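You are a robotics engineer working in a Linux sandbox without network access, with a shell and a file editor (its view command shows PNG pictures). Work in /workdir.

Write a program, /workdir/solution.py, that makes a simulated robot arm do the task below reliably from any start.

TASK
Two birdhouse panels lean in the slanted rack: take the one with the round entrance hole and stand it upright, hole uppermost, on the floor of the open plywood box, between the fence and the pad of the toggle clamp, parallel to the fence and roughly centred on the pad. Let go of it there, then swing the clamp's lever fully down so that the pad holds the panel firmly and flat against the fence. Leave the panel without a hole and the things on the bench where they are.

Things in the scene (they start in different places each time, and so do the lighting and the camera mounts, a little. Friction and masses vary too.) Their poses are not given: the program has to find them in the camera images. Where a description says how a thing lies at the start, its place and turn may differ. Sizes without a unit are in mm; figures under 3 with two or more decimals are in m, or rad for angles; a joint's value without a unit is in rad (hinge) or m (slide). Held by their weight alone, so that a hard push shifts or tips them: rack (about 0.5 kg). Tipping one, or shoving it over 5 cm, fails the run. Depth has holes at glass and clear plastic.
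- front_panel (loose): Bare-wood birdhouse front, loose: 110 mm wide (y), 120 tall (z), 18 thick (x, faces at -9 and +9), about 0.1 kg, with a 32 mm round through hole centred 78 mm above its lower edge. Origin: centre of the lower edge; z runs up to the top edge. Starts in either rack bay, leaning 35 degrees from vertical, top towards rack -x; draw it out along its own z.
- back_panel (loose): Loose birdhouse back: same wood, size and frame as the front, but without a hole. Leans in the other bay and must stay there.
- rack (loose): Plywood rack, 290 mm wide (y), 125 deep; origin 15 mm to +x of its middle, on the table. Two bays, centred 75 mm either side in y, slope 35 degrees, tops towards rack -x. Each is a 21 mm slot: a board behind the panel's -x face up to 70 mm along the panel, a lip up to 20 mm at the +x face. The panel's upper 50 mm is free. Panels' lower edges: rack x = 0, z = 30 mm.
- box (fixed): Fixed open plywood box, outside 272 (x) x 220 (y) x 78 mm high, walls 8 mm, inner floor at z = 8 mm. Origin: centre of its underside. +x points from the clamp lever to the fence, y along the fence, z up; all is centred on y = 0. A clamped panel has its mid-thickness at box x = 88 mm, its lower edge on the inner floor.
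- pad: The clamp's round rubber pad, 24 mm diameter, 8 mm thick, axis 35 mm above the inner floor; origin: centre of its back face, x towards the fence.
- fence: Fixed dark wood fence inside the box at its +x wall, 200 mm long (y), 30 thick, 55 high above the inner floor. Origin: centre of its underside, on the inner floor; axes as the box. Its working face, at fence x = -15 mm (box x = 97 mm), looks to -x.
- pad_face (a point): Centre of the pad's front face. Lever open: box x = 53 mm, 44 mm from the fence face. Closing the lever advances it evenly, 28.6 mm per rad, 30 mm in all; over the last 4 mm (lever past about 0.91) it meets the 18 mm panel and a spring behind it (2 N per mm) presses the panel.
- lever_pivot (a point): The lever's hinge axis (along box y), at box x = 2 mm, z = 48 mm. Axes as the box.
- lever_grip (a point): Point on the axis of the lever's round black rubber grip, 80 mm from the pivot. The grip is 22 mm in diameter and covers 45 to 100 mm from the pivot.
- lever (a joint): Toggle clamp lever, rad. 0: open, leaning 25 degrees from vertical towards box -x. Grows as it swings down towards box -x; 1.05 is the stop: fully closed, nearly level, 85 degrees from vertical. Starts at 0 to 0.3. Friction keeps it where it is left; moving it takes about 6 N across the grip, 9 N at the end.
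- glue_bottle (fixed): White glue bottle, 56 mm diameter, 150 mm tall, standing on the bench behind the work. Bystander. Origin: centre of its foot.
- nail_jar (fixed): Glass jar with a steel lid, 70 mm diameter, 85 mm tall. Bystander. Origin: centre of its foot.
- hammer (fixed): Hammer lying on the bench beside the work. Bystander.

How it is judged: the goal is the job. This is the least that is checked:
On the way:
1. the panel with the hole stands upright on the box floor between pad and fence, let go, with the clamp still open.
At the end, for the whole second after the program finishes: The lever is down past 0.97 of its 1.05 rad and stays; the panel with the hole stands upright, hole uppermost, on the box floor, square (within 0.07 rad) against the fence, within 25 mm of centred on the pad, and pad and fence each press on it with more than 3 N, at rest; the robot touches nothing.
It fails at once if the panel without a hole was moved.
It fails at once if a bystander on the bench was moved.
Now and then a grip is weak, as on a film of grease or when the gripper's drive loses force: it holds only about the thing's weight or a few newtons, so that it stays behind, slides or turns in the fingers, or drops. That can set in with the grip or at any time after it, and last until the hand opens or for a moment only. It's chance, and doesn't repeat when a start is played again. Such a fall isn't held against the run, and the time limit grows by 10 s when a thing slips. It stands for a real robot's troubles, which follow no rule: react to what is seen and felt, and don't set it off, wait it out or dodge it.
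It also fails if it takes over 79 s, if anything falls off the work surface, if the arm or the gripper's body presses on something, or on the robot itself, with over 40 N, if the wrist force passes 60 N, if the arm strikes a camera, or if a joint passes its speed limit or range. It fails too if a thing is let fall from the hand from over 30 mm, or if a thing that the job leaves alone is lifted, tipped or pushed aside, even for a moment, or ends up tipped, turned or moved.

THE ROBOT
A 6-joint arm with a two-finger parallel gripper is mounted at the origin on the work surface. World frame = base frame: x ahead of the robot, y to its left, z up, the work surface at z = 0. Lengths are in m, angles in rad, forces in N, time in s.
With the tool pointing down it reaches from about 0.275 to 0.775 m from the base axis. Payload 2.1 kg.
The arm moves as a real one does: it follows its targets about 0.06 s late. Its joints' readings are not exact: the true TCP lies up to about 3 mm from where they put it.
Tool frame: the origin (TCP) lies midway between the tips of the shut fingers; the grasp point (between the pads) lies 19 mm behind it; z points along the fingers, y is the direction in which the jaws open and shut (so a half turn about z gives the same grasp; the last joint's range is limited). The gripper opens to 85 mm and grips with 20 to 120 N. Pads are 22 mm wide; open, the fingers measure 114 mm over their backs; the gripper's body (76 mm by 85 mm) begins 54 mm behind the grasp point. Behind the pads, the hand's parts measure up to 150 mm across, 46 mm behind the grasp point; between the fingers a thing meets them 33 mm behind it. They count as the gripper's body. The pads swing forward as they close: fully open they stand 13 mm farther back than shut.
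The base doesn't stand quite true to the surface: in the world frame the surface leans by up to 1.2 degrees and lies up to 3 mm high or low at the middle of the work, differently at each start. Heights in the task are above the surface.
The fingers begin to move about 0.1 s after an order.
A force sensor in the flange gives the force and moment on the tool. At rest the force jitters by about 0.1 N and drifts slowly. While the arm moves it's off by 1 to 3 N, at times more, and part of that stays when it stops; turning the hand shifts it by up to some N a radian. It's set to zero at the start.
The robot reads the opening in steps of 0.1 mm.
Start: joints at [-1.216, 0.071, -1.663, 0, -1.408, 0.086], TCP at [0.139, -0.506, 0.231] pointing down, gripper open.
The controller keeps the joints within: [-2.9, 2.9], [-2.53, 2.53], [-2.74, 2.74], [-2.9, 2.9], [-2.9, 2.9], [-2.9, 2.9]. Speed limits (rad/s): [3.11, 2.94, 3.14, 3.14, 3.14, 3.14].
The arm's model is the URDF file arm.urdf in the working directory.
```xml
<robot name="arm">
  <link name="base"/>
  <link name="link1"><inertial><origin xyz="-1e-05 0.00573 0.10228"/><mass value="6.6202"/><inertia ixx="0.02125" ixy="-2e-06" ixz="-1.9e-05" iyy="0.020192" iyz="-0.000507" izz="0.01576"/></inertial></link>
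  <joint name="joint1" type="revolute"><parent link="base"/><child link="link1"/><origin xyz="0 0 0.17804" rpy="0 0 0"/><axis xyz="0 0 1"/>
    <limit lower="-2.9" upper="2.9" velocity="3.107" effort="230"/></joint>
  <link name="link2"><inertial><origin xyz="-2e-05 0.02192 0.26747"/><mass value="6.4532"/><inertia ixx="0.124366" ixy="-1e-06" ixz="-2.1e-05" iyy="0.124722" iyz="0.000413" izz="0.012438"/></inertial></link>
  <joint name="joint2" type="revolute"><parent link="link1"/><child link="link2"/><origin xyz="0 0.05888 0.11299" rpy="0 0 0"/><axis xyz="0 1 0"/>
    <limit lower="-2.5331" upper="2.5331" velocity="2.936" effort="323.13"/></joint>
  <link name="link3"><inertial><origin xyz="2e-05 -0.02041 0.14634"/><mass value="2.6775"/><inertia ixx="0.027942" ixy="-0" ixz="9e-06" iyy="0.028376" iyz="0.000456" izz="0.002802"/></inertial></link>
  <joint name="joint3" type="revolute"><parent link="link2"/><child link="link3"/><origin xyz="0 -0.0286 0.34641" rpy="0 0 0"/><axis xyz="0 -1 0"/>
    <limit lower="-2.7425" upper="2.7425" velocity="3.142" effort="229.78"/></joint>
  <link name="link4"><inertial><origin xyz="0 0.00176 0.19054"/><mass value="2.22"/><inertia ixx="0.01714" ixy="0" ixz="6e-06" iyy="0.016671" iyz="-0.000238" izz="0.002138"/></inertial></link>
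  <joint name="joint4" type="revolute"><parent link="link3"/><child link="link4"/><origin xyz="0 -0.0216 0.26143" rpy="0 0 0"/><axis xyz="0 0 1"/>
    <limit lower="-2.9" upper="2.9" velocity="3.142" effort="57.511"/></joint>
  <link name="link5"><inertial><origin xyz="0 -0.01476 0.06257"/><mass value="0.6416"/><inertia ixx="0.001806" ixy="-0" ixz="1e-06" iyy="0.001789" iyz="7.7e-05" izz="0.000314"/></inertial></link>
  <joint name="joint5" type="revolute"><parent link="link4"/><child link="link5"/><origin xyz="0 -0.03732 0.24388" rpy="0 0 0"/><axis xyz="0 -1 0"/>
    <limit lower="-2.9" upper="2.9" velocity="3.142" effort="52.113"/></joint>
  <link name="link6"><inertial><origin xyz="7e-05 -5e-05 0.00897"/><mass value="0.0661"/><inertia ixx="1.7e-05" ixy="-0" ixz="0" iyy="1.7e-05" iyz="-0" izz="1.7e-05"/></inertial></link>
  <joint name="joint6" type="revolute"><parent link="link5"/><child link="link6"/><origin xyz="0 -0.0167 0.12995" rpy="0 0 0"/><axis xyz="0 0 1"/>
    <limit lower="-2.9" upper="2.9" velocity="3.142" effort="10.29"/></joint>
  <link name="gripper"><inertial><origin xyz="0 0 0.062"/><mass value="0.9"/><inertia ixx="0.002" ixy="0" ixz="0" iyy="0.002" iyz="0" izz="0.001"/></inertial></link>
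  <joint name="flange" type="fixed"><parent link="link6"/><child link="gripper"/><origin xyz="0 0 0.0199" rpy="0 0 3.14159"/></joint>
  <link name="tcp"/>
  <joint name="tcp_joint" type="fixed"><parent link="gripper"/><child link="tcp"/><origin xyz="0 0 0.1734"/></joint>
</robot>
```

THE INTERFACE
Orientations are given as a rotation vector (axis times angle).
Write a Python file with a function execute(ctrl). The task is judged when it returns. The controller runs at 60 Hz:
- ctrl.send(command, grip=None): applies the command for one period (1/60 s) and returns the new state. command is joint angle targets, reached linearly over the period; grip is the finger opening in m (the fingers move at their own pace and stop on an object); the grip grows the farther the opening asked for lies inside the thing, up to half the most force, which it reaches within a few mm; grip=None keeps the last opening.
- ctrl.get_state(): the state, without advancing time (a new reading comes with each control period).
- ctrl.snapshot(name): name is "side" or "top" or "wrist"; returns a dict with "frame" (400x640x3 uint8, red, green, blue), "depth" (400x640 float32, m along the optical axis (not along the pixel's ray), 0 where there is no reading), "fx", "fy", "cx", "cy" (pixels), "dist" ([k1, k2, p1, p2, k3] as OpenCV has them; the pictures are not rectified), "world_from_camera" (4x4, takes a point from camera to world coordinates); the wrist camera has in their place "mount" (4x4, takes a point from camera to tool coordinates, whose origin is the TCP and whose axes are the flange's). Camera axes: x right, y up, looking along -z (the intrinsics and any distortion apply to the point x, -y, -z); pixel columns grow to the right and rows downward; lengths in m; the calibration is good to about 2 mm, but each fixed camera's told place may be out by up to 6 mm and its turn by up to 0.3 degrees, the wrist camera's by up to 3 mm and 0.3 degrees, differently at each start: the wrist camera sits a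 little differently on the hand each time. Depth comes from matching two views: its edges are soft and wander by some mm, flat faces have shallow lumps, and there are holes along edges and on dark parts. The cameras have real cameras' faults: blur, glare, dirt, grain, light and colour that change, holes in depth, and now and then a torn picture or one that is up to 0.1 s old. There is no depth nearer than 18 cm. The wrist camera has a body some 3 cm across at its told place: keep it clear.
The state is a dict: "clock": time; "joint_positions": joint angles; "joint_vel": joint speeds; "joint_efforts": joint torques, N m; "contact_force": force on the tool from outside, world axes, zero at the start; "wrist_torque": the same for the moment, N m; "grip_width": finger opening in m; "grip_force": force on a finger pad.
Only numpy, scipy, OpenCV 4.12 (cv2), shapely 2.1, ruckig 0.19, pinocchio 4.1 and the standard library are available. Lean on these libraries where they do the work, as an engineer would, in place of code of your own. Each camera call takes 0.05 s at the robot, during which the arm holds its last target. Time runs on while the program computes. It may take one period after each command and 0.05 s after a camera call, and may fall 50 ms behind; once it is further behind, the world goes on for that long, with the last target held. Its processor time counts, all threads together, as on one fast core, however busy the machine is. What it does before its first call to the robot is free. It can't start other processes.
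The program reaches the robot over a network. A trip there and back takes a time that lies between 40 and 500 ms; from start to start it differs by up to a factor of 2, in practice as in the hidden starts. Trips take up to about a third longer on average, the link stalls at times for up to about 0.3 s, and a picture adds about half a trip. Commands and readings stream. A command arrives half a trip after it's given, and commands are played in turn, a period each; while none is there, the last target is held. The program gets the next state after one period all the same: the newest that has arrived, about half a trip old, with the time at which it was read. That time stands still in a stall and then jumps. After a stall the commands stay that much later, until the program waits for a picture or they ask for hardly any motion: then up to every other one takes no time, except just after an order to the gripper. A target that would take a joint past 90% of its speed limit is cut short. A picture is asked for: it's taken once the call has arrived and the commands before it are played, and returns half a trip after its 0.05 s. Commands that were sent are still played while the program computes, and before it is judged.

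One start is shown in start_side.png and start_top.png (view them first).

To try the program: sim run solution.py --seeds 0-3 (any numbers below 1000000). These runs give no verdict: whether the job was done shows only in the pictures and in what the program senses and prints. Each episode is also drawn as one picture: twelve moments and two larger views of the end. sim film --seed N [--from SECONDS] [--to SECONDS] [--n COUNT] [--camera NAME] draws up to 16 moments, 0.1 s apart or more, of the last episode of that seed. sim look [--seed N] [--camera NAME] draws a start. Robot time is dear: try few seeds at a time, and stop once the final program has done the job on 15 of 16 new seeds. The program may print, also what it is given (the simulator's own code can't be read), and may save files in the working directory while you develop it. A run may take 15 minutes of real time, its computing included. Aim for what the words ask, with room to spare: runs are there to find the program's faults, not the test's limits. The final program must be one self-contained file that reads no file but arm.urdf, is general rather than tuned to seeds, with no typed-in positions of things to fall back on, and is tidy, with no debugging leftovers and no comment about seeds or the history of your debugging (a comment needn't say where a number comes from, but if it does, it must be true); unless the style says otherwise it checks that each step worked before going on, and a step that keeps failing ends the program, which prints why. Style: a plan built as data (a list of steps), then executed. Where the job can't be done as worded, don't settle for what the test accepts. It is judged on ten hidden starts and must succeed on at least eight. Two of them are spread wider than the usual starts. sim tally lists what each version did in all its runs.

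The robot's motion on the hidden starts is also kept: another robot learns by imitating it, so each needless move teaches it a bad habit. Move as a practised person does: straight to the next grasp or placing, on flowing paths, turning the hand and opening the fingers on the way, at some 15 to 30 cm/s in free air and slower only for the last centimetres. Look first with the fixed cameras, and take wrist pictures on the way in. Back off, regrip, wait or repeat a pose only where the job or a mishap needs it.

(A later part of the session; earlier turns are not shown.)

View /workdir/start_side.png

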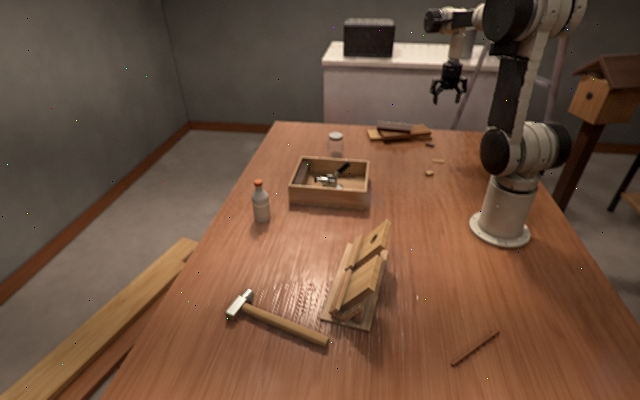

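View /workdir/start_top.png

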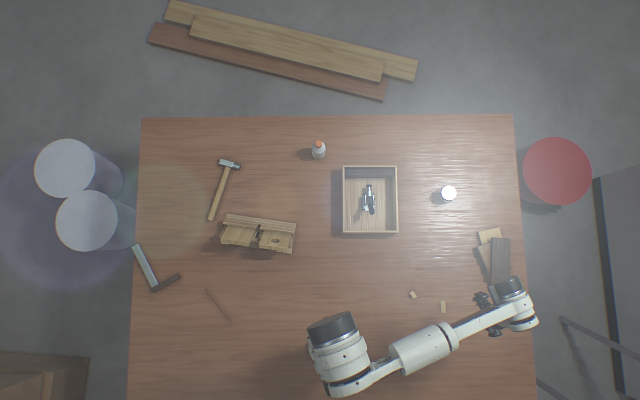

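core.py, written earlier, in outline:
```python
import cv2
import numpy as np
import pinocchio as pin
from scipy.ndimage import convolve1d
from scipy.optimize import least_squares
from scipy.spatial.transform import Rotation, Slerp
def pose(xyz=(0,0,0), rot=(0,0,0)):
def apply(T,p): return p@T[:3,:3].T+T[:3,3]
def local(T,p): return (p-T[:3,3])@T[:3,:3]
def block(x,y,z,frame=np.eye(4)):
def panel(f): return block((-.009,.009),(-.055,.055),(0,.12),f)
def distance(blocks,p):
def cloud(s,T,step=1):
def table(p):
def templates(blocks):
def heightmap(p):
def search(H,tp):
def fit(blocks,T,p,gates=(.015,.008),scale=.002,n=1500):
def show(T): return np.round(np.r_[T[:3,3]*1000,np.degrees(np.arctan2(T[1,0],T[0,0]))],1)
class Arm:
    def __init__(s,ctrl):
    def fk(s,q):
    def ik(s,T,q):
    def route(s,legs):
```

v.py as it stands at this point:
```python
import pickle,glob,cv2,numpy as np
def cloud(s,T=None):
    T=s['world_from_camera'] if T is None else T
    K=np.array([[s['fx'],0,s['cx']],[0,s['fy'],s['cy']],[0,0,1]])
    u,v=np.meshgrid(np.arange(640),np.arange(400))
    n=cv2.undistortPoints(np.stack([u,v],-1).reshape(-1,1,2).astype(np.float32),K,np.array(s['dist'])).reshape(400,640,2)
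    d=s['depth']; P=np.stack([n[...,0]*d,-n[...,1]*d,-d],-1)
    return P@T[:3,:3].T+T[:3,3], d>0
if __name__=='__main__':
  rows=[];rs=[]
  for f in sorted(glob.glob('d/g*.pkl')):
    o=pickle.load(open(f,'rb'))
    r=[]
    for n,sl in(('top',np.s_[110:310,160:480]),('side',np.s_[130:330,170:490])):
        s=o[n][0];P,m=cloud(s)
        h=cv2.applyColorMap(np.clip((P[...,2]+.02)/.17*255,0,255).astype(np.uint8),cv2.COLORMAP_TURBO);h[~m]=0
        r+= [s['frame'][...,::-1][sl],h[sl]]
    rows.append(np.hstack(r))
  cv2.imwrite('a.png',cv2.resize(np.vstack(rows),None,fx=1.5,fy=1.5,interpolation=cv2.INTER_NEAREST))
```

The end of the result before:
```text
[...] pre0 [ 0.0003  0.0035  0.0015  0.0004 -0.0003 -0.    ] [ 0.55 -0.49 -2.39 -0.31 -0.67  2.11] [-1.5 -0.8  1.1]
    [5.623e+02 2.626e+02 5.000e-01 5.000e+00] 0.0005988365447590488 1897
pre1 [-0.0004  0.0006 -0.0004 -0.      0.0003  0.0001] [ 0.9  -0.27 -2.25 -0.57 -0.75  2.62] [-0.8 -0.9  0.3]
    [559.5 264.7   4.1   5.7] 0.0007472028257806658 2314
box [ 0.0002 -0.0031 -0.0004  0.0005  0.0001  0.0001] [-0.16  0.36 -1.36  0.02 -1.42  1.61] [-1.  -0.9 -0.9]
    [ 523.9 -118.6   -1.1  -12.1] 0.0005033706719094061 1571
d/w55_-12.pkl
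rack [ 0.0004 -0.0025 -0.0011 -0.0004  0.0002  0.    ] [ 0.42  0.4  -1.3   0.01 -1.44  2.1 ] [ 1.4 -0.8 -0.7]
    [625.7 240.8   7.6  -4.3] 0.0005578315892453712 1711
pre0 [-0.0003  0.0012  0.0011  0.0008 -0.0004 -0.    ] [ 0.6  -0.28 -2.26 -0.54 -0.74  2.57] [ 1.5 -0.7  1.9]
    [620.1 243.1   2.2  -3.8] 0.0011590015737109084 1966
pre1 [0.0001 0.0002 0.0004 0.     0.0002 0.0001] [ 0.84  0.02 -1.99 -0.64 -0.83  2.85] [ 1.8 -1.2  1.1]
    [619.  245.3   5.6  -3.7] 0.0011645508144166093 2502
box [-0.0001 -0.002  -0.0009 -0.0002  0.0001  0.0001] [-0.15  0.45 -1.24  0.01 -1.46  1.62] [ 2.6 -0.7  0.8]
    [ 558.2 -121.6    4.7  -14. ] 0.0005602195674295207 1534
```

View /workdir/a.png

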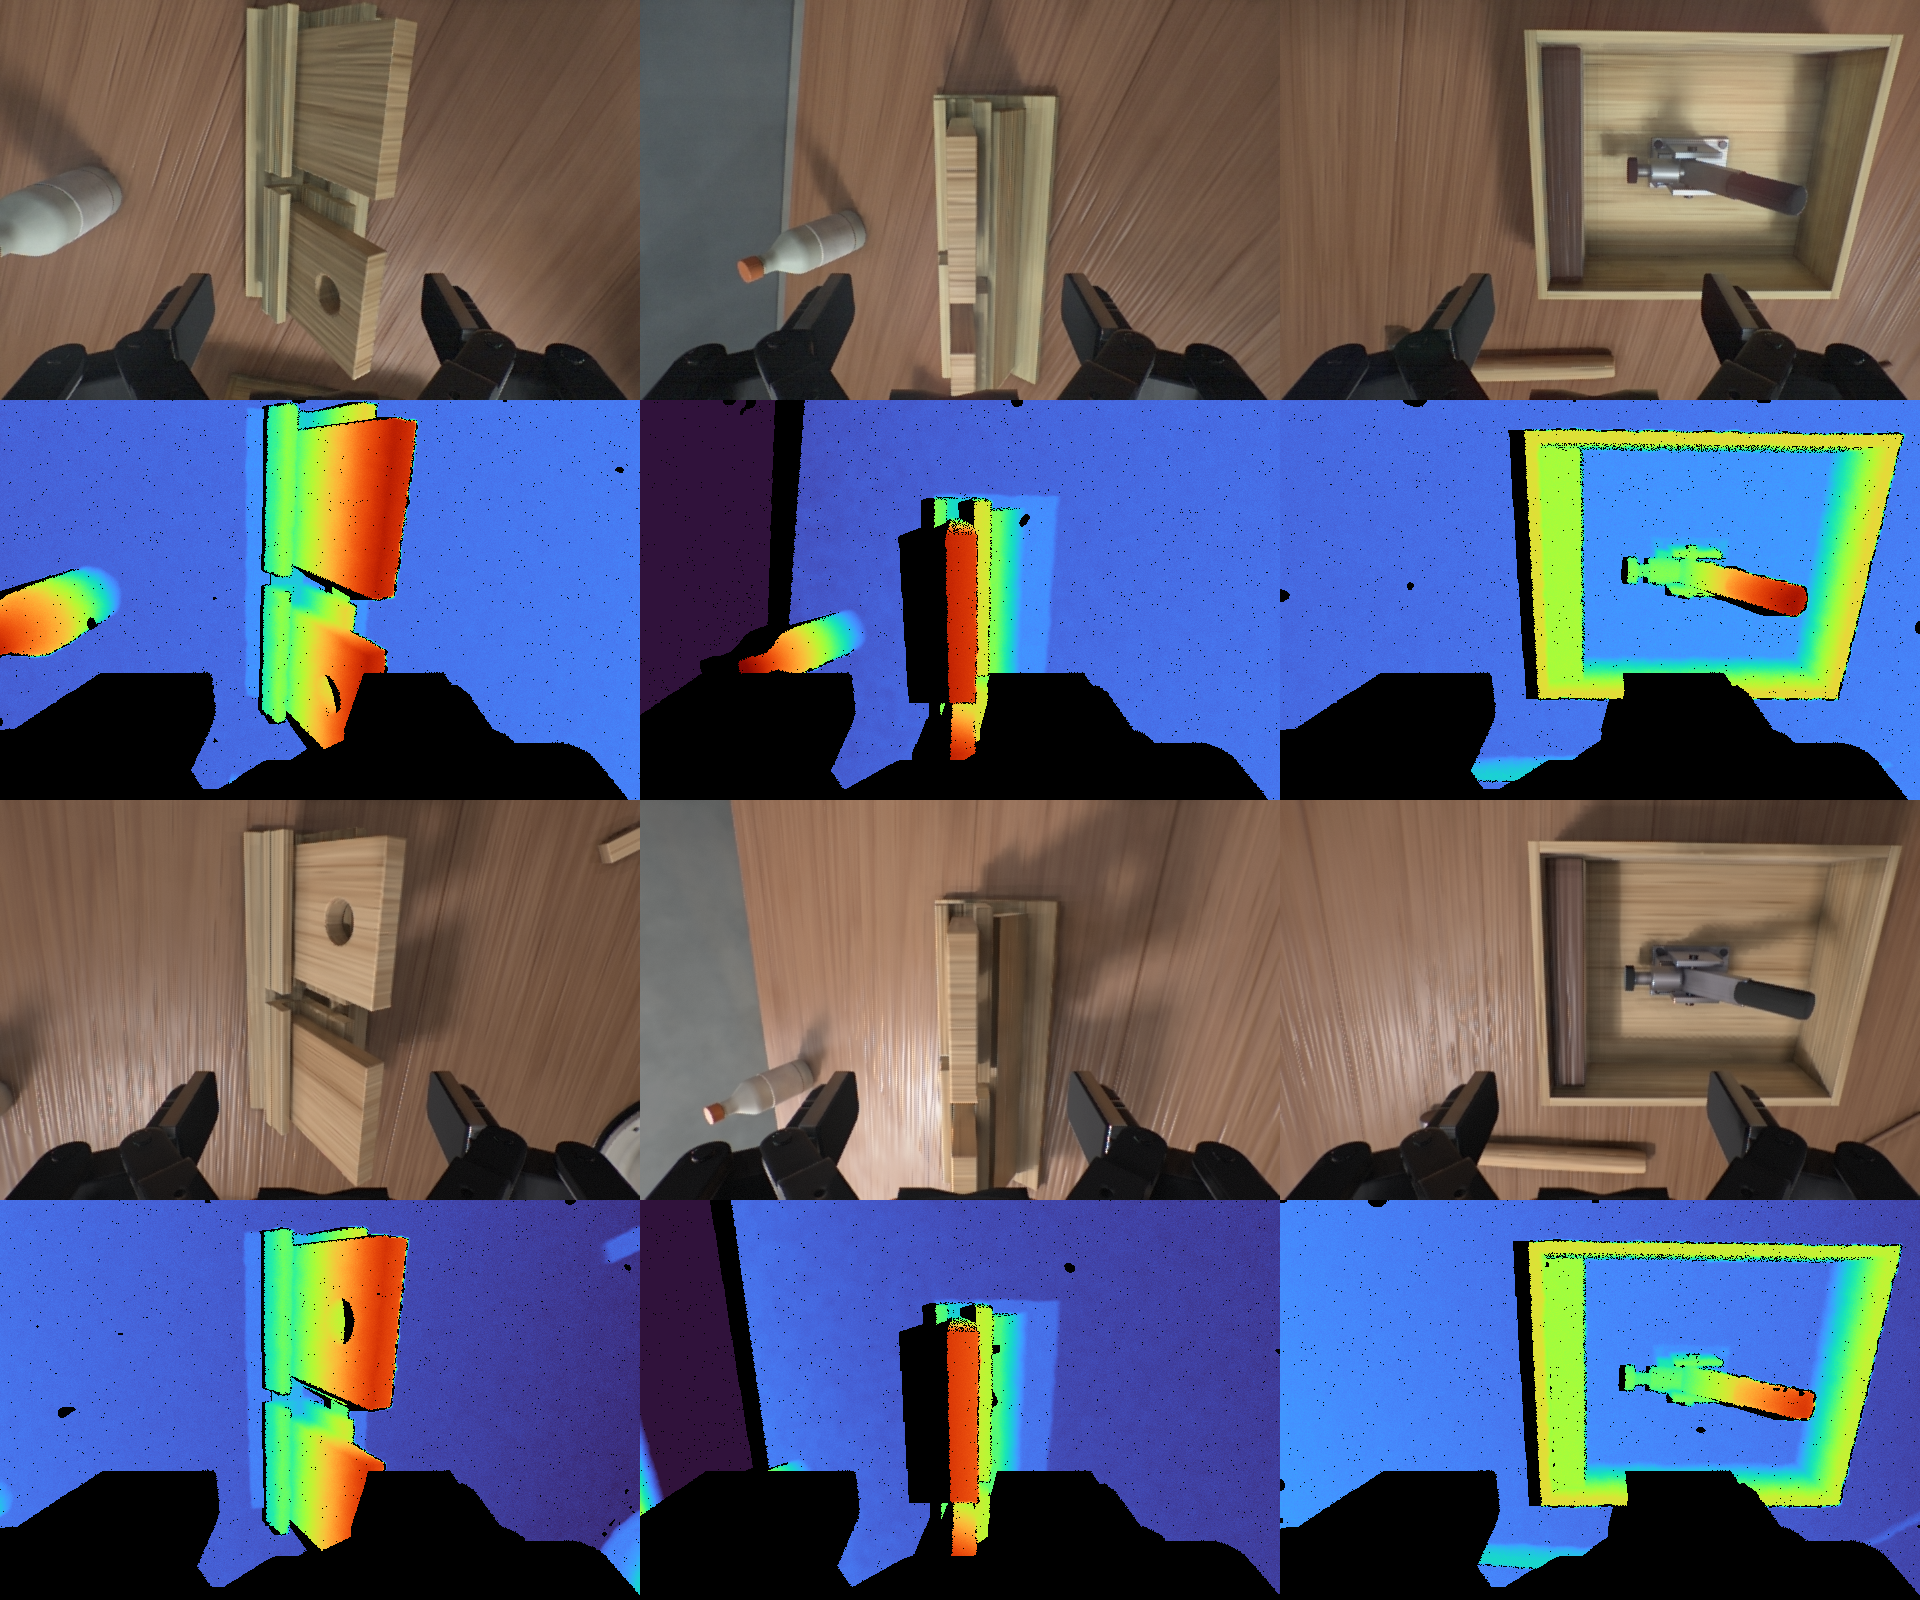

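```bash
cd /workdir; cat > g3.txt <<'E'
import pickle,os
tb,tr=templates(BOX),templates(RACK)
def execute(ctrl):
    a=Arm(ctrl);o={};log=[];o['log']=log
    def snap(k,n):
        s=ctrl.snapshot(n);s['state']=ctrl.get_state();s['q']=a.q;o[k]=s;return s
    def play(tag,Q,grip=None,stop=None):
        for q in Q:
            a.state=ctrl.send(q,grip);a.q=q;log.append((tag,q,a.state))
            if stop and stop(a.state):return True
    def move(tag,l,grip=None,stop=None): return play(tag,a.route(l),grip,stop)
    def hold(tag,n,grip=None): play(tag,[a.q]*n,grip)
    ps=[cloud(s,s['world_from_camera']) for s in(snap('top','top'),snap('side','side'))]
    ts=[table(p) for p in ps]
    H=heightmap(np.vstack([local(t_,p) for t_,p in zip(ts,ps)]))
    B=fit(BOX,ts[1]@search(H,tb)[1],ps[1])[0];R=ts[1]@search(H,tr)[1]
    sg=1 if R[1,3]<0 else -1
    D=np.eye(4);D[:3,:3]=np.array([[0,-sg,0],[-sg,0,0],[0,0,-1]])
    move('view',[(R@pose((-.03,-.06*sg,.235))@D,.3)]);hold('h',40);s=snap('rack','wrist')
    p=cloud(s,a.fk(s['state']['joint_positions'])@s['mount'],2)
    R=fit(RACK,R,p,(.02,.012,.006))[0];o['R2']=R
    c=[]
    for b in BAYS:
        q=local(R@b,p);c.append(((np.hypot(q[:,1],q[:,2]-.078)<.012)&(abs(q[:,0]-.009)<.003)).sum())
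    print(c);P=R@BAYS[int(np.argmin(c))];o['P']=P
    move('in',[(P@pose((0,0,.145))@D,.25),(P@pose((0,0,.08))@D,.1)],.05)
    hold('close',50,.012)
    move('out',[(P@pose((0,0,.14))@D,.1),(pose((0,0,.1))@P@pose((0,0,.14),(0,.4,0))@D,.2),(B@pose((.085,0,.23))@D,.28)])
    hold('h',8);s=snap('box','wrist');snap('side2','side');snap('top2','top')
    B=fit(BOX,B,cloud(s,a.fk(s['state']['joint_positions'])@s['mount'],2))[0];o['B']=B
    move('down',[(B@pose((.084,0,.098))@D,.15)]);f0=a.state['contact_force']
    move('touch',[(B@pose((.084,0,.08))@D,.008)],None,lambda s:s['contact_force'][2]-f0[2]>5)
    hold('h2',25);hold('open',30,.045)
    move('up',[(B@pose((.084,0,.15))@D,.15),(B@pose((.03,0,.175))@D,.2)]);hold('h',8,0.);snap('stand','wrist')
    def arc(t): 
        t=t+np.radians(25);return B@pose((.002-.08*np.sin(t)+.011*np.cos(t)+.008,0,.048+.08*np.cos(t)+.011*np.sin(t)))@D
    move('lever',[(arc(-.12),.15)]+[(arc(t),.06) for t in np.linspace(-.05,.9,10)]);f0=a.state['contact_force']
    move('press',[(arc(1.16),.01)],None,lambda s:s['contact_force'][2]>20);hold('h3',25)
    move('away',[(B@pose((-.05,0,.17))@D,.15)]);hold('h',8);snap('end','wrist')
    pickle.dump(o,open('/workdir/d/m%.0f_%.0f.pkl'%(B[0,3]*100,B[1,3]*100),'wb'))
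E
cat core.py g3.txt > grab.py; sim run grab.py --seeds 0-1; cat > v3.py <<'E'
from core import *
from v import cloud as full
import pickle,glob
a=Arm(None);rows=[]
np.set_printoptions(suppress=True,linewidth=200)
for f in sorted(glob.glob('d/m*.pkl')):
    o=pickle.load(open(f,'rb'));r=[];print(f)
    for k in('rack','box','stand'):
        s=o[k];T=a.fk(s['q'])@s['mount']
        P,m=full(s,T)
        h=cv2.applyColorMap(np.clip((P[...,2]+.02)/.22*255,0,255).astype(np.uint8),cv2.COLORMAP_TURBO);h[~m]=0
        r.append(np.vstack([s['frame'][...,::-1],h]))
    rows.append(np.hstack(r))
    for i,(t,q,s) in enumerate(o['log']):
        if t in('view','in') or i%(5 if t in('close','h','h2','h3','open') else 12):continue
        F=o['P'] if t in('close','out') else o['B']
        print(t,round(s['clock'],2),(local(F,a.fk(q)[:3,3])*1000).round(1),(local(F,a.fk(s['joint_positions'])[:3,3])*1000).round(1),(s['contact_force']@F[:3,:3]).round(1),round(s['grip_width']*1000,1),round(s['grip_force'],1))
cv2.imwrite('a.png',np.vstack(rows[:2]))
E
python3 v3.py
```

View /workdir/a.png

```text
seed 0: ran (26.03 s, 0.4 s of it while the program computed)
  peaks (forces smoothed over 0.04 s; joint_speed as a share of its limit): {'wrist_N': 40.08, 'joint_speed': 0.53}
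  printed:
    [np.int64(0), np.int64(114)]
seed 1: ran (23.72 s, 0.41 s of it while the program computed)
  peaks (forces smoothed over 0.04 s; joint_speed as a share of its limit): {'wrist_N': 42.9, 'joint_speed': 0.52}
  printed:
    [np.int64(116), np.int64(0)]
seed 0 drawn, picture: /workdir/pics/film_12_0.png
seed 1 drawn, picture: /workdir/pics/film_12_1.png
2 run
d/m43_22.pkl
h 3.21 [  91.4 -423.5  232.9] [  89.5 -422.8  230.9] [ 3.1  0.4 -1.8] 85.4 0.0
h 3.29 [  91.4 -423.5  232.9] [  92.2 -421.5  230.6] [ 1.6  0.9 -0.8] 85.4 0.0
h 3.38 [  91.4 -423.5  232.9] [  91.6 -422.5  232.2] [ 0.4  0.8 -0.5] 85.4 0.0
h 3.46 [  91.4 -423.5  232.9] [  91.2 -423.5  233.8] [0.6 0.3 0.4] 85.4 0.0
h 3.55 [  91.4 -423.5  232.9] [  91.1 -423.8  234.2] [ 1.6  1.1 -0.4] 85.4 0.0
h 3.62 [  91.4 -423.5  232.9] [  91.  -423.9  234.2] [ 1.4  0.9 -0.5] 85.4 0.0
h 3.7 [  91.4 -423.5  232.9] [  91.  -423.9  234.2] [ 1.3  0.9 -0.6] 85.4 0.0
h 3.8 [  91.4 -423.5  232.9] [  91.  -423.9  234.2] [ 1.6  1.1 -0.7] 85.4 0.0
close 5.86 [ 0.  0. 80.] [-0.5  0.3 83.8] [-1.1 -0.1  1.1] 50.0 0.0
close 5.97 [ 0.  0. 80.] [-1.1  0.5 79.3] [-1.9  0.9  1.4] 50.0 0.0
close 6.05 [ 0.  0. 80.] [-0.6  0.3 79.3] [-1.   0.3  1.6] 50.0 0.0
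close 6.12 [ 0.  0. 80.] [-0.   0.2 79.8] [-1.1  0.6  1. ] 48.6 0.0
close 6.21 [ 0.  0. 80.] [ 0.4  0.1 80.2] [-1.4  0.7  1.5] 36.8 0.0
close 6.29 [ 0.  0. 80.] [ 0.4  0.1 80.2] [-2.4  0.9  1.6] 24.3 0.1
close 6.37 [ 0.  0. 80.] [ 0.5  0.  80.2] [-2.1  0.7  2.9] 17.4 59.4
close 6.45 [ 0.  0. 80.] [ 0.5  0.  80.2] [-1.7  0.7  2.4] 17.4 59.3
close 6.55 [ 0.  0. 80.] [ 0.5  0.  80.2] [-1.5  0.9  2.2] 17.4 59.3
close 6.63 [ 0.  0. 80.] [ 0.5 -0.  80.2] [-1.8  0.9  1.5] 17.4 59.3
out 6.73 [ 0.  0. 80.] [ 0.4 -0.1 80.2] [-2.2  0.7  1.2] 17.4 59.3
out 6.9 [ 0.1 -0.  83.9] [ 0.4 -0.1 80.3] [-2.1  0.7  0.8] 17.4 59.3
out 7.12 [  0.1  -0.  101.7] [ 0.3  0.  83.1] [-1.4  1.   0.6] 17.4 59.2
out 7.33 [  0.1  -0.  121.7] [  0.6  -0.2 102.2] [-1.8  0.3  0.8] 17.4 59.3
out 7.51 [  4.7   0.7 143.7] [  0.8  -0.3 120.1] [-1.6 -0.5  1.1] 17.4 59.3
out 7.72 [ 24.5   1.1 175.1] [  1.1   0.2 142.1] [-2.7  0.2  0.5] 17.4 59.3
out 7.92 [ 46.5   1.8 207.6] [ 18.3   0.4 169.7] [-2.2 -0.2  2. ] 17.4 59.2
out 8.12 [ 63.9  31.4 215. ] [ 43.    0.9 204.1] [ 0.2 -0.3 -0.8] 17.4 59.3
out 8.32 [ 77.4  83.9 202.5] [ 61.6  20.9 216.8] [-0.6  0.   0.5] 17.4 59.4
out 8.53 [ 90.8 136.7 189.7] [ 74.8  74.5 205.8] [-1.4  0.4 -0.8] 17.4 59.4
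out 8.71 [104.3 189.5 177. ] [ 87.3 123.  194.1] [-0.8 -0.5 -1.1] 17.4 59.4
out 8.93 [117.8 242.3 164.2] [101.9 180.2 180.2] [-1.9  0.7 -1. ] 17.4 59.4
out 9.13 [130.3 292.2 152.2] [115.9 235.1 166.9] [-0.2  0.4  0.2] 17.4 59.4
out 9.33 [134.  308.  148.4] [129.1 286.2 154.2] [-0.2  0.2 -0.3] 17.4 59.4
h 9.47 [ 78.3   5.3 227.8] [ 77.7   3.7 226.9] [ 0.5  1.7 -1.4] 17.4 59.4
down 10.42 [ 78.3   5.3 227.8] [ 78.6   4.3 229.1] [ 0.3  0.3 -0.8] 17.4 59.4
down 10.62 [ 78.6   5.1 223.4] [ 78.6   4.3 229.2] [ 0.5  0.4 -0.6] 17.4 59.4
down 10.81 [ 79.8   4.1 197.8] [ 79.7   4.6 227. ] [-0.2  0.6  0. ] 17.4 59.4
down 11.02 [ 81.1   2.9 167.9] [ 79.9   4.1 201. ] [-0.2  0.2  0. ] 17.4 59.4
down 11.2 [ 82.4   1.7 137.9] [ 80.7   2.9 172.3] [-0.5  0.3 -0. ] 17.4 59.4
down 11.42 [ 83.6   0.5 109. ] [ 82.2   1.7 140. ] [ 1.   0.3 -1.7] 17.4 59.4
down 11.61 [84.   0.  98.1] [ 83.4   0.5 111.7] [-1.   0.4 -1.2] 17.4 59.4
touch 11.79 [84.  0. 98.] [83.3 -0.2 97. ] [ 0.   0.1 -1.4] 17.4 59.3
touch 12.01 [84.   0.  97.2] [83.8 -0.1 97.7] [ 0.2 -0.6 -0.6] 17.4 59.4
touch 12.21 [84.   0.  95.6] [84.3  0.  97.8] [-0.   0.1 -0.6] 17.4 59.4
touch 12.4 [84.  0. 94.] [84.5  0.1 96.6] [-0.  -0.5 -0.2] 17.4 59.4
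touch 12.62 [84.   0.  92.4] [84.1 -0.  94.4] [0.3 0.4 0.3] 17.4 59.4
touch 12.8 [84.   0.  90.8] [84.1 -0.1 92.8] [-0.1  0.4 -0.2] 17.4 59.4
touch 13.01 [84.   0.  89.2] [84.  -0.1 91.1] [-0.1 -0.5 -0.1] 17.4 59.4
touch 13.22 [84.   0.  87.6] [84.  -0.1 89.4] [ 0.2 -0.4  0.2] 17.4 59.4
touch 13.4 [84.  0. 86.] [84.  -0.1 87.9] [ 0.1 -0.2 -0.1] 17.4 59.4
touch 13.62 [84.   0.  84.4] [84.  -0.1 86.2] [ 0.   0.1 -0.7] 17.4 59.4
h2 13.75 [84.   0.  83.7] [84.1  0.1 85.6] [-1.5  0.2 10.4] 17.4 60.9
h2 13.84 [84.   0.  83.7] [84.2  0.1 85.6] [-3.  -0.9 14.4] 17.4 61.9
h2 13.93 [84.   0.  83.7] [84.3  0.1 85.6] [-4.2 -1.2 19.3] 17.4 62.8
h2 13.99 [84.   0.  83.7] [84.3  0.1 85.6] [-3.9 -1.6 19.6] 17.4 62.8
h2 14.07 [84.   0.  83.7] [84.4  0.1 85.6] [-4.4 -1.6 19.8] 17.4 62.8
open 14.18 [84.   0.  83.7] [84.3  0.1 85.6] [-4.2 -1.4 19.5] 17.4 62.8
open 14.27 [84.   0.  83.7] [84.3  0.1 85.6] [-4.2 -1.6 19.4] 17.4 62.8
open 14.34 [84.   0.  83.7] [84.3  0.1 85.6] [-4.3 -1.2 19.6] 17.4 62.8
open 14.43 [84.   0.  83.7] [84.5  0.2 84.5] [ 0.1  0.5 -0.3] 28.2 0.0
open 14.52 [84.   0.  83.7] [84.   0.  83.6] [-0.3  0.6 -0. ] 40.6 0.0
open 14.57 [84.   0.  83.7] [84.   0.  83.5] [ 0.1  0.5 -0.1] 44.9 0.0
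up 14.81 [84.1  0.  87. ] [84.   0.  83.5] [ 0.2  0.3 -0.3] 45.0 0.0
up 15.0 [ 84.1   0.  111.2] [83.  -0.3 84. ] [ 0.4 -0.7 -0.4] 45.0 0.0
up 15.22 [ 82.5   0.  140.7] [ 83.7   0.1 109.4] [-0.8  0.2 -1.7] 45.0 0.0
up 15.4 [ 58.3   0.1 162.2] [ 83.7   0.4 138.2] [1.2 0.2 0.4] 45.0 0.0
up 15.62 [ 32.3   0.  174. ] [ 60.9  -0.3 161.5] [-0.3  0.1 -0.4] 45.0 0.0
h 15.85 [ 30.  -0. 175.] [ 34.    0.1 175.1] [-0.8  0.2  0.3] 45.0 0.0
lever 16.32 [ 29.9   0.  174.9] [ 30.    0.  174.4] [0.2 0.2 0.3] 6.7 0.0
lever 16.52 [ 22.4   0.1 164.4] [ 29.9   0.1 174.4] [ 0.1 -0.  -0.1] 0.0 0.0
lever 16.72 [  5.2   0.1 140.8] [ 25.2  -0.5 166.8] [0.5 0.6 0.7] 0.0 0.0
lever 16.93 [ -9.7   0.  126.5] [  6.8  -0.5 142.9] [1.1 0.  0.8] 0.0 0.0
lever 17.11 [-21.1   0.  122.3] [ -8.1  -0.6 126.7] [ 0.1  0.4 -0.4] 0.0 0.0
lever 17.32 [-31.8   0.  116.9] [-19.6  -0.  123.1] [ 0.3 -0.1 -1.1] 0.0 0.0
lever 17.52 [-41.5   0.  109.9] [-29.5   0.1 118.2] [ 4.  -1.7  4.8] -0.0 2.6
lever 17.73 [-50.1   0.  101.6] [-39.    0.1 112.4] [2.9 0.6 7.7] -0.0 3.0
lever 17.9 [-57.4   0.   92.1] [-46.7   0.  105.6] [0.5 0.4 8.8] -0.0 3.2
lever 18.12 [-63.1   0.   81.9] [-55.6   0.   95.6] [-2.2 -0.8 10.6] 0.0 3.3
lever 18.32 [-65.2   0.   77.3] [-62.3  -0.   85.2] [-4.   0.2  8.8] 0.0 3.3
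press 18.5 [-65.3   0.   77.3] [-65.9  -0.   78.2] [-4.6  0.5  8. ] 0.0 3.1
press 18.72 [-65.5   0.   76.3] [-66.1  -0.   77.6] [-4.3  0.1  7.7] 0.0 3.0
press 18.93 [-65.9   0.   74.4] [-66.2   0.   77.1] [-4.4 -0.5  8.1] 0.0 3.1
press 19.12 [-66.4   0.   72.4] [-66.6   0.   75.1] [-5.5 -0.7  7.4] 0.0 3.1
press 19.32 [-66.9   0.   70.5] [-67.2   0.   73.2] [-4.8 -0.3  8. ] 0.0 3.2
press 19.52 [-67.4   0.   68.5] [-67.8   0.   71.2] [-6.5 -0.7  8.4] 0.0 3.6
press 19.71 [-67.9   0.   66.6] [-68.4   0.   69.4] [-7.7 -0.1  9.5] 0.0 3.9
press 19.93 [-68.3   0.   64.7] [-69.    0.   67.3] [-7.7 -0.   9.1] 0.0 4.2
press 20.12 [-68.8   0.   62.7] [-69.6   0.   65.3] [-8.3  0.6 10.3] 0.0 4.6
press 20.32 [-69.3   0.   60.8] [-70.    0.   63.6] [-9.3  0.1 17.9] 0.0 8.8
h3 20.41 [-69.4   0.   60.4] [-70.    0.1  63.4] [-11.2  -1.7  25.1] 0.0 12.2
h3 20.48 [-69.4   0.   60.4] [-69.9   0.1  63.2] [-13.   -2.9  32.8] 0.0 16.0
h3 20.57 [-69.4   0.   60.4] [-69.9   0.1  63.1] [-14.9  -3.5  39.9] 0.0 19.4
h3 20.62 [-69.4   0.   60.4] [-69.9   0.1  63.1] [-14.8  -3.7  39.8] 0.0 19.3
h3 20.73 [-69.4   0.   60.4] [-69.9   0.1  63.1] [-14.9  -3.7  40.3] 0.0 19.3
away 20.93 [-69.2   0.   61.5] [-69.9   0.1  63.1] [-14.8  -3.7  40.3] 0.0 19.3
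away 21.11 [-65.7   0.1  80.1] [-70.    0.1  63.1] [-13.6  -3.3  37.7] 0.0 18.4
away 21.32 [-60.5   0.1 109.6] [-68.5   0.1  73.7] [-1.3 -0.5 -1.4] 0.0 0.0
away 21.52 [-55.3   0.1 139.2] [-61.9   0.7 104.5] [-0.3  0.5 -1. ] 0.0 0.0
away 21.73 [-50.8   0.  164.9] [-56.5   0.6 135.2] [-0.1 -1.3  1.5] 0.0 0.0
away 21.89 [-50.   0. 170.] [-52.1   0.6 159.1] [-1.5 -0.8  0.2] 0.0 0.0
h 21.99 [-50.   0. 170.] [-50.    0.5 168.3] [-0.  -0.1  0.4] 0.0 0.0
h 22.07 [-50.   0. 170.] [-49.8   0.3 170.2] [0.7 0.1 0. ] 0.0 0.0
d/m56_-13.pkl
h 4.36 [-56.  442.4 227.6] [-57.8 439.5 225.7] [ -1.8 -12.   -1.1] 85.4 0.0
h 4.41 [-56.  442.4 227.6] [-57.1 442.8 224.6] [ -2.4 -11.5  -0.6] 85.4 0.0
h 4.52 [-56.  442.4 227.6] [-56.9 442.9 226.3] [ -2.  -13.1  -0.6] 85.4 0.0
h 4.6 [-56.  442.4 227.6] [-56.3 442.5 229.1] [ -1.8 -12.7  -0. ] 85.4 0.0
h 4.69 [-56.  442.4 227.6] [-56.1 442.2 229.6] [ -2.4 -13.2  -0.6] 85.4 0.0
h 4.78 [-56.  442.4 227.6] [-56.1 442.1 229.4] [ -2.4 -13.5  -0.3] 85.4 0.0
h 4.86 [-56.  442.4 227.6] [-56.1 442.1 228.7] [ -2.1 -13.3  -0.6] 85.4 0.0
h 4.93 [-56.  442.4 227.6] [-56.1 442.1 228.1] [ -2.  -12.4  -0.5] 85.4 0.0
close 7.08 [ 0. -0. 80.] [-1.1 -0.7 79.9] [ -3.3 -12.4   0.6] 50.0 0.0
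close 7.16 [ 0. -0. 80.] [-0.9 -0.6 79.1] [ -2.9 -11.7   1.3] 50.0 0.0
close 7.25 [ 0. -0. 80.] [-0.2 -0.3 79.7] [ -3.9 -12.3  -0.1] 50.0 0.0
close 7.32 [ 0. -0. 80.] [ 0.3 -0.2 80.1] [ -3.3 -12.6   0. ] 44.2 0.0
close 7.42 [ 0. -0. 80.] [ 0.5 -0.1 80.2] [ -3.9 -12.7   0. ] 29.2 0.0
close 7.49 [ 0. -0. 80.] [ 0.4 -0.1 80.3] [ -4.1 -12.7   0.5] 17.9 0.5
close 7.58 [ 0. -0. 80.] [ 0.5  0.  80.3] [ -2.8 -13.   -0.6] 17.4 58.8
close 7.67 [ 0. -0. 80.] [ 0.5  0.  80.3] [ -3.1 -12.9  -1. ] 17.4 58.8
close 7.75 [ 0. -0. 80.] [ 0.5  0.1 80.3] [ -3.  -12.9  -0.8] 17.4 58.8
close 7.83 [ 0. -0. 80.] [ 0.5  0.1 80.3] [ -2.7 -12.9  -0.5] 17.4 58.8
out 7.99 [ 0.   0.  80.4] [ 0.5  0.1 80.3] [ -2.6 -13.1  -1. ] 17.4 58.8
out 8.19 [ 0.2  0.  91.8] [ 0.7  0.4 80.8] [ -3.6 -12.1  -0.9] 17.4 58.8
out 8.4 [  0.2   0.  111.7] [ 0.2 -0.1 94. ] [ -3.1 -12.7  -0.6] 17.4 58.7
out 8.6 [  0.7  -0.2 131.8] [  1.4   0.8 114.2] [ -3.7 -13.1  -1.8] 17.4 58.8
out 8.8 [ 14.1  -1.9 157.2] [  0.5  -0.1 132.9] [ -2.9 -12.   -1.9] 17.4 58.7
out 8.98 [ 35.7  -0.3 190. ] [  9.4  -1.6 155.7] [ -5.  -13.3   0.6] 17.4 58.8
out 9.19 [ 56.8  -7.9 215.3] [ 35.1   0.4 190.5] [ -4.  -14.4  -0.5] 17.7 26.0
out 9.4 [ 72.8 -53.  207.4] [ 57.8  -5.7 216.5] [ -4.2 -11.4   3.4] 17.7 25.3
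out 9.6 [  87.8 -105.1  193.5] [ 72.1 -50.8 208.4] [ -0.4 -16.8   0.5] 17.7 25.3
out 9.79 [ 102.8 -157.1  179.5] [ 83.9 -90.  198.9] [ -4.8 -11.1   1.8] 17.7 25.3
out 9.99 [ 117.8 -209.3  165.6] [  98.8 -143.3  184.2] [-6.7 -9.9  1.1] 17.7 25.3
out 10.2 [ 132.9 -261.4  151.6] [ 114.6 -197.5  169.7] [ -5.9 -10.9   0.8] 17.7 25.3
out 10.37 [ 144.2 -302.4  140.7] [ 127.2 -240.8  158. ] [ -5.1 -13.1   0.4] 17.7 25.3
h 10.63 [ 79.3  12.7 223.7] [ 76.2  17.3 223.1] [ -0.1 -15.1  -1.2] 17.7 25.3
down 11.56 [ 79.3  12.6 223.6] [ 79.3  12.9 225.6] [ -2.8 -12.8  -1.7] 17.7 25.3
down 11.77 [ 79.8  11.6 212.7] [ 79.4  12.8 225.7] [ -2.8 -12.7  -1.9] 17.7 25.3
down 11.96 [ 80.9   8.7 183.9] [ 80.8  12.  217. ] [ -1.2 -12.6  -0.7] 17.7 25.3
down 12.18 [ 82.    5.7 154.1] [ 80.7   8.4 182.1] [ -2.3 -12.8  -2.1] 17.7 25.3
down 12.37 [ 83.1   2.7 124.2] [ 82.    5.6 153.6] [ -2.7 -12.1  -1.7] 17.7 25.3
down 12.57 [ 83.9   0.3 100.9] [ 83.2   2.4 122.6] [ -2.9 -11.3  -0.9] 17.7 25.3
touch 12.77 [84. -0. 98.] [83.3  0.  99.4] [ -3.  -12.4  -1.7] 17.7 25.3
touch 12.97 [84.   0.  97.8] [83.7 -0.2 97.3] [ -2.3 -12.8  -0.8] 17.7 25.3
touch 13.18 [84.   0.  96.4] [84.  -0.2 97.8] [ -2.6 -12.6  -0.9] 17.7 25.3
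touch 13.38 [84.   0.  94.8] [84.6 -0.1 97.5] [ -2.8 -12.6  -1.1] 17.7 25.3
touch 13.57 [84.   0.  93.2] [84.2 -0.2 95.1] [ -2.8 -12.8  -1.4] 17.7 25.3
touch 13.76 [84.   0.  91.6] [84.1 -0.2 93.4] [ -2.4 -12.6  -1.3] 17.7 25.3
touch 13.97 [84.  0. 90.] [84.  -0.2 91.6] [ -3.6 -12.7  -0.4] 17.7 25.3
touch 14.18 [84.   0.  88.4] [84.  -0.1 89.9] [ -3.2 -12.2  -0.7] 17.7 25.3
touch 14.38 [84.   0.  86.8] [84.  -0.  88.3] [ -2.9 -12.8  -0.6] 17.7 25.3
touch 14.56 [84.   0.  85.2] [84.  -0.  86.8] [ -2.8 -13.1  -0.8] 17.7 25.3
touch 14.78 [84.   0.  83.6] [84.  -0.  85.2] [ -2.5 -12.6  -1. ] 17.7 25.3
touch 14.97 [84.  0. 82.] [84.2 -0.  84.1] [ -3.7 -12.8   2.8] 17.7 25.8
touch 15.17 [84.   0.  80.5] [84.1 -0.  82.2] [ -4.1 -12.8   2.7] 17.7 25.4
touch 15.38 [84.  0. 80.] [84.1  0.  80.5] [ -2.8 -13.    2.4] 17.7 25.3
h2 15.44 [84. -0. 80.] [84.1  0.  80.2] [ -3.1 -12.9   2.4] 17.7 25.2
h2 15.52 [84. -0. 80.] [84. -0. 80.] [ -3.3 -13.3   2.4] 17.7 25.2
h2 15.61 [84. -0. 80.] [84.  0. 80.] [ -3.4 -13.1   2.1] 17.7 25.2
h2 15.68 [84. -0. 80.] [84. -0. 80.] [ -2.9 -13.    2.4] 17.7 25.2
h2 15.76 [84. -0. 80.] [84. -0. 80.] [ -2.8 -12.8   2.4] 17.7 25.2
open 15.86 [84. -0. 80.] [84. -0. 80.] [ -3.1 -13.    2.2] 17.7 25.2
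open 15.93 [84. -0. 80.] [84. -0. 80.] [ -2.9 -12.7   2.5] 17.7 25.2
open 16.02 [84. -0. 80.] [84.  0. 80.] [ -2.9 -13.1   2.3] 17.7 25.2
open 16.11 [84. -0. 80.] [84.   0.1 79.9] [ -3.  -13.    0.1] 22.4 0.0
open 16.18 [84. -0. 80.] [83.8  0.1 79.8] [ -3.1 -13.    0.1] 33.5 0.0
open 16.27 [84. -0. 80.] [83.8  0.1 79.8] [ -3.  -12.8   0.2] 44.7 0.0
up 16.38 [84. -0. 80.] [83.8  0.1 79.8] [ -3.1 -13.1  -0.2] 45.0 0.0
up 16.57 [84.1  0.  85.8] [83.8  0.1 79.8] [ -3.1 -12.8  -0. ] 45.0 0.0
up 16.77 [ 84.1   0.  112.5] [82.7 -0.  81. ] [ -3.2 -12.9  -1.3] 45.0 0.0
up 16.98 [ 82.2   0.  141.8] [ 83.9   0.5 108.4] [ -3.4 -12.7  -0.3] 45.0 0.0
up 17.17 [ 56.9   0.  162.9] [ 83.7   0.6 138.1] [ -2.5 -12.2   0.5] 45.0 0.0
up 17.37 [ 31.9   0.  174.2] [ 63.8  -0.3 159.6] [ -1.8 -13.   -1.1] 45.0 0.0
h 17.6 [ 30.  -0. 175.] [ 32.2  -0.1 178. ] [ -3.7 -12.3  -1. ] 45.0 0.0
lever 18.03 [ 29.8   0.  174.7] [ 29.9  -0.1 173.8] [ -2.5 -12.4   0.2] 6.7 0.0
lever 18.23 [ 21.1   0.  162.6] [ 29.5  -0.1 173.1] [ -2.7 -13.4   0.2] 0.0 0.0
lever 18.38 [  3.8   0.  138.9] [ 24.5  -0.1 165.5] [ -1.8 -11.7   2. ] 0.0 0.0
lever 18.62 [-10.7   0.  126.1] [ 10.2   0.  146.8] [ -2.3 -11.3   0.5] 0.0 0.0
lever 18.83 [-22.    0.  121.9] [ -7.8  -0.2 126.8] [ -3.3 -11.4  -0.4] 0.0 0.0
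lever 19.03 [-32.6   0.  116.4] [-18.5  -0.1 123.6] [ -2.5 -12.6   0.1] 0.0 0.0
lever 19.22 [-42.3   0.  109.3] [-27.7  -0.1 119.6] [  0.6 -12.3   4.9] -0.0 2.5
lever 19.43 [-50.8   0.  100.9] [-39.3  -0.2 112.3] [ -2.4 -12.2   8.8] -0.0 3.0
lever 19.62 [-57.9   0.   91.3] [-48.   -0.2 104.6] [ -3.3 -11.7   8.7] -0.0 3.0
lever 19.83 [-63.4   0.   81.2] [-56.3  -0.2  94.8] [ -5.1 -12.9   7.8] 0.0 3.0
lever 20.02 [-65.2   0.   77.3] [-62.5  -0.2  84.8] [ -5.8 -12.6   8.1] 0.0 3.0
press 20.22 [-65.3   0.   77.2] [-66.2  -0.2  77.8] [ -6.7 -13.    7.4] 0.0 2.9
press 20.43 [-65.5   0.   76.1] [-66.3  -0.2  77.5] [ -6.8 -13.2   6.8] 0.0 2.8
press 20.63 [-66.    0.   74.2] [-66.2  -0.2  76.9] [ -6.5 -12.9   7.2] 0.0 2.9
press 20.82 [-66.5   0.   72.3] [-66.7  -0.2  75.1] [ -7.1 -13.1   7.9] 0.0 3.0
press 21.03 [-66.9   0.   70.3] [-67.3  -0.2  73. ] [ -7.3 -12.6   7.3] 0.0 3.0
press 21.23 [-67.4   0.   68.4] [-67.8  -0.2  71. ] [ -6.9 -12.6   7.8] 0.0 3.0
press 21.43 [-67.9   0.   66.4] [-68.4  -0.2  69.1] [ -8.3 -12.3   7.9] 0.0 3.3
press 21.62 [-68.4   0.   64.5] [-69.   -0.2  67.2] [ -8.7 -12.6   8.1] 0.0 3.6
press 21.82 [-68.9   0.   62.5] [-69.6  -0.2  65.2] [ -8.8 -12.2   8.9] 0.0 3.9
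press 22.03 [-69.3   0.   60.6] [-70.1  -0.2  63.2] [-10.  -12.3   9.9] 0.0 4.2
press 22.15 [-69.8   0.   58.7] [-70.4  -0.2  62.1] [-10.2 -12.5   9.3] 0.0 4.3
press 22.43 [-70.2   0.   57.1] [-70.8  -0.2  60.6] [ -9.6 -12.2  12.2] 0.0 5.6
h3 22.62 [-70.3   0.   57. ] [-70.8  -0.2  60.3] [-13.7 -13.   24.9] 0.0 11.9
h3 22.69 [-70.3   0.   57. ] [-70.8  -0.2  60.1] [-15.2 -13.1  30.8] 0.0 14.9
h3 22.77 [-70.3   0.   57. ] [-70.8  -0.2  60. ] [-16.3 -13.2  35.1] 0.0 16.9
h3 22.85 [-70.3   0.   57. ] [-70.7  -0.2  60. ] [-16.9 -12.8  37.2] 0.0 18.1
h3 22.93 [-70.3   0.   57. ] [-70.7  -0.2  60. ] [-16.9 -12.8  37.5] 0.0 18.1
away 23.03 [-70.3   0.   57. ] [-70.7  -0.2  60. ] [-17.2 -13.   37.4] 0.0 18.1
away 23.23 [-68.9   0.   64.2] [-70.7  -0.2  60. ] [-17.4 -12.7  37.3] 0.0 18.1
away 23.43 [-63.9   0.   91.4] [-70.4  -0.   63.5] [ -2.8 -12.2  -0.9] 0.0 0.0
away 23.63 [-58.6   0.  120.9] [-63.8   0.5  93.7] [ -2.2 -12.   -0.4] 0.0 0.0
away 23.81 [-53.4   0.  150.3] [-59.1   0.6 119.7] [ -1.7 -11.8  -0.8] 0.0 0.0
away 24.02 [-50.2   0.  169. ] [-54.1   0.5 147.9] [ -3.6 -11.5  -1.5] 0.0 0.0
h 24.06 [-50.  -0. 170.] [-53.4   0.4 152.4] [ -3.8 -12.5  -1.9] 0.0 0.0
h 24.06 [-50.  -0. 170.] [-53.4   0.4 152.4] [ -3.8 -12.5  -1.9] 0.0 0.0
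```

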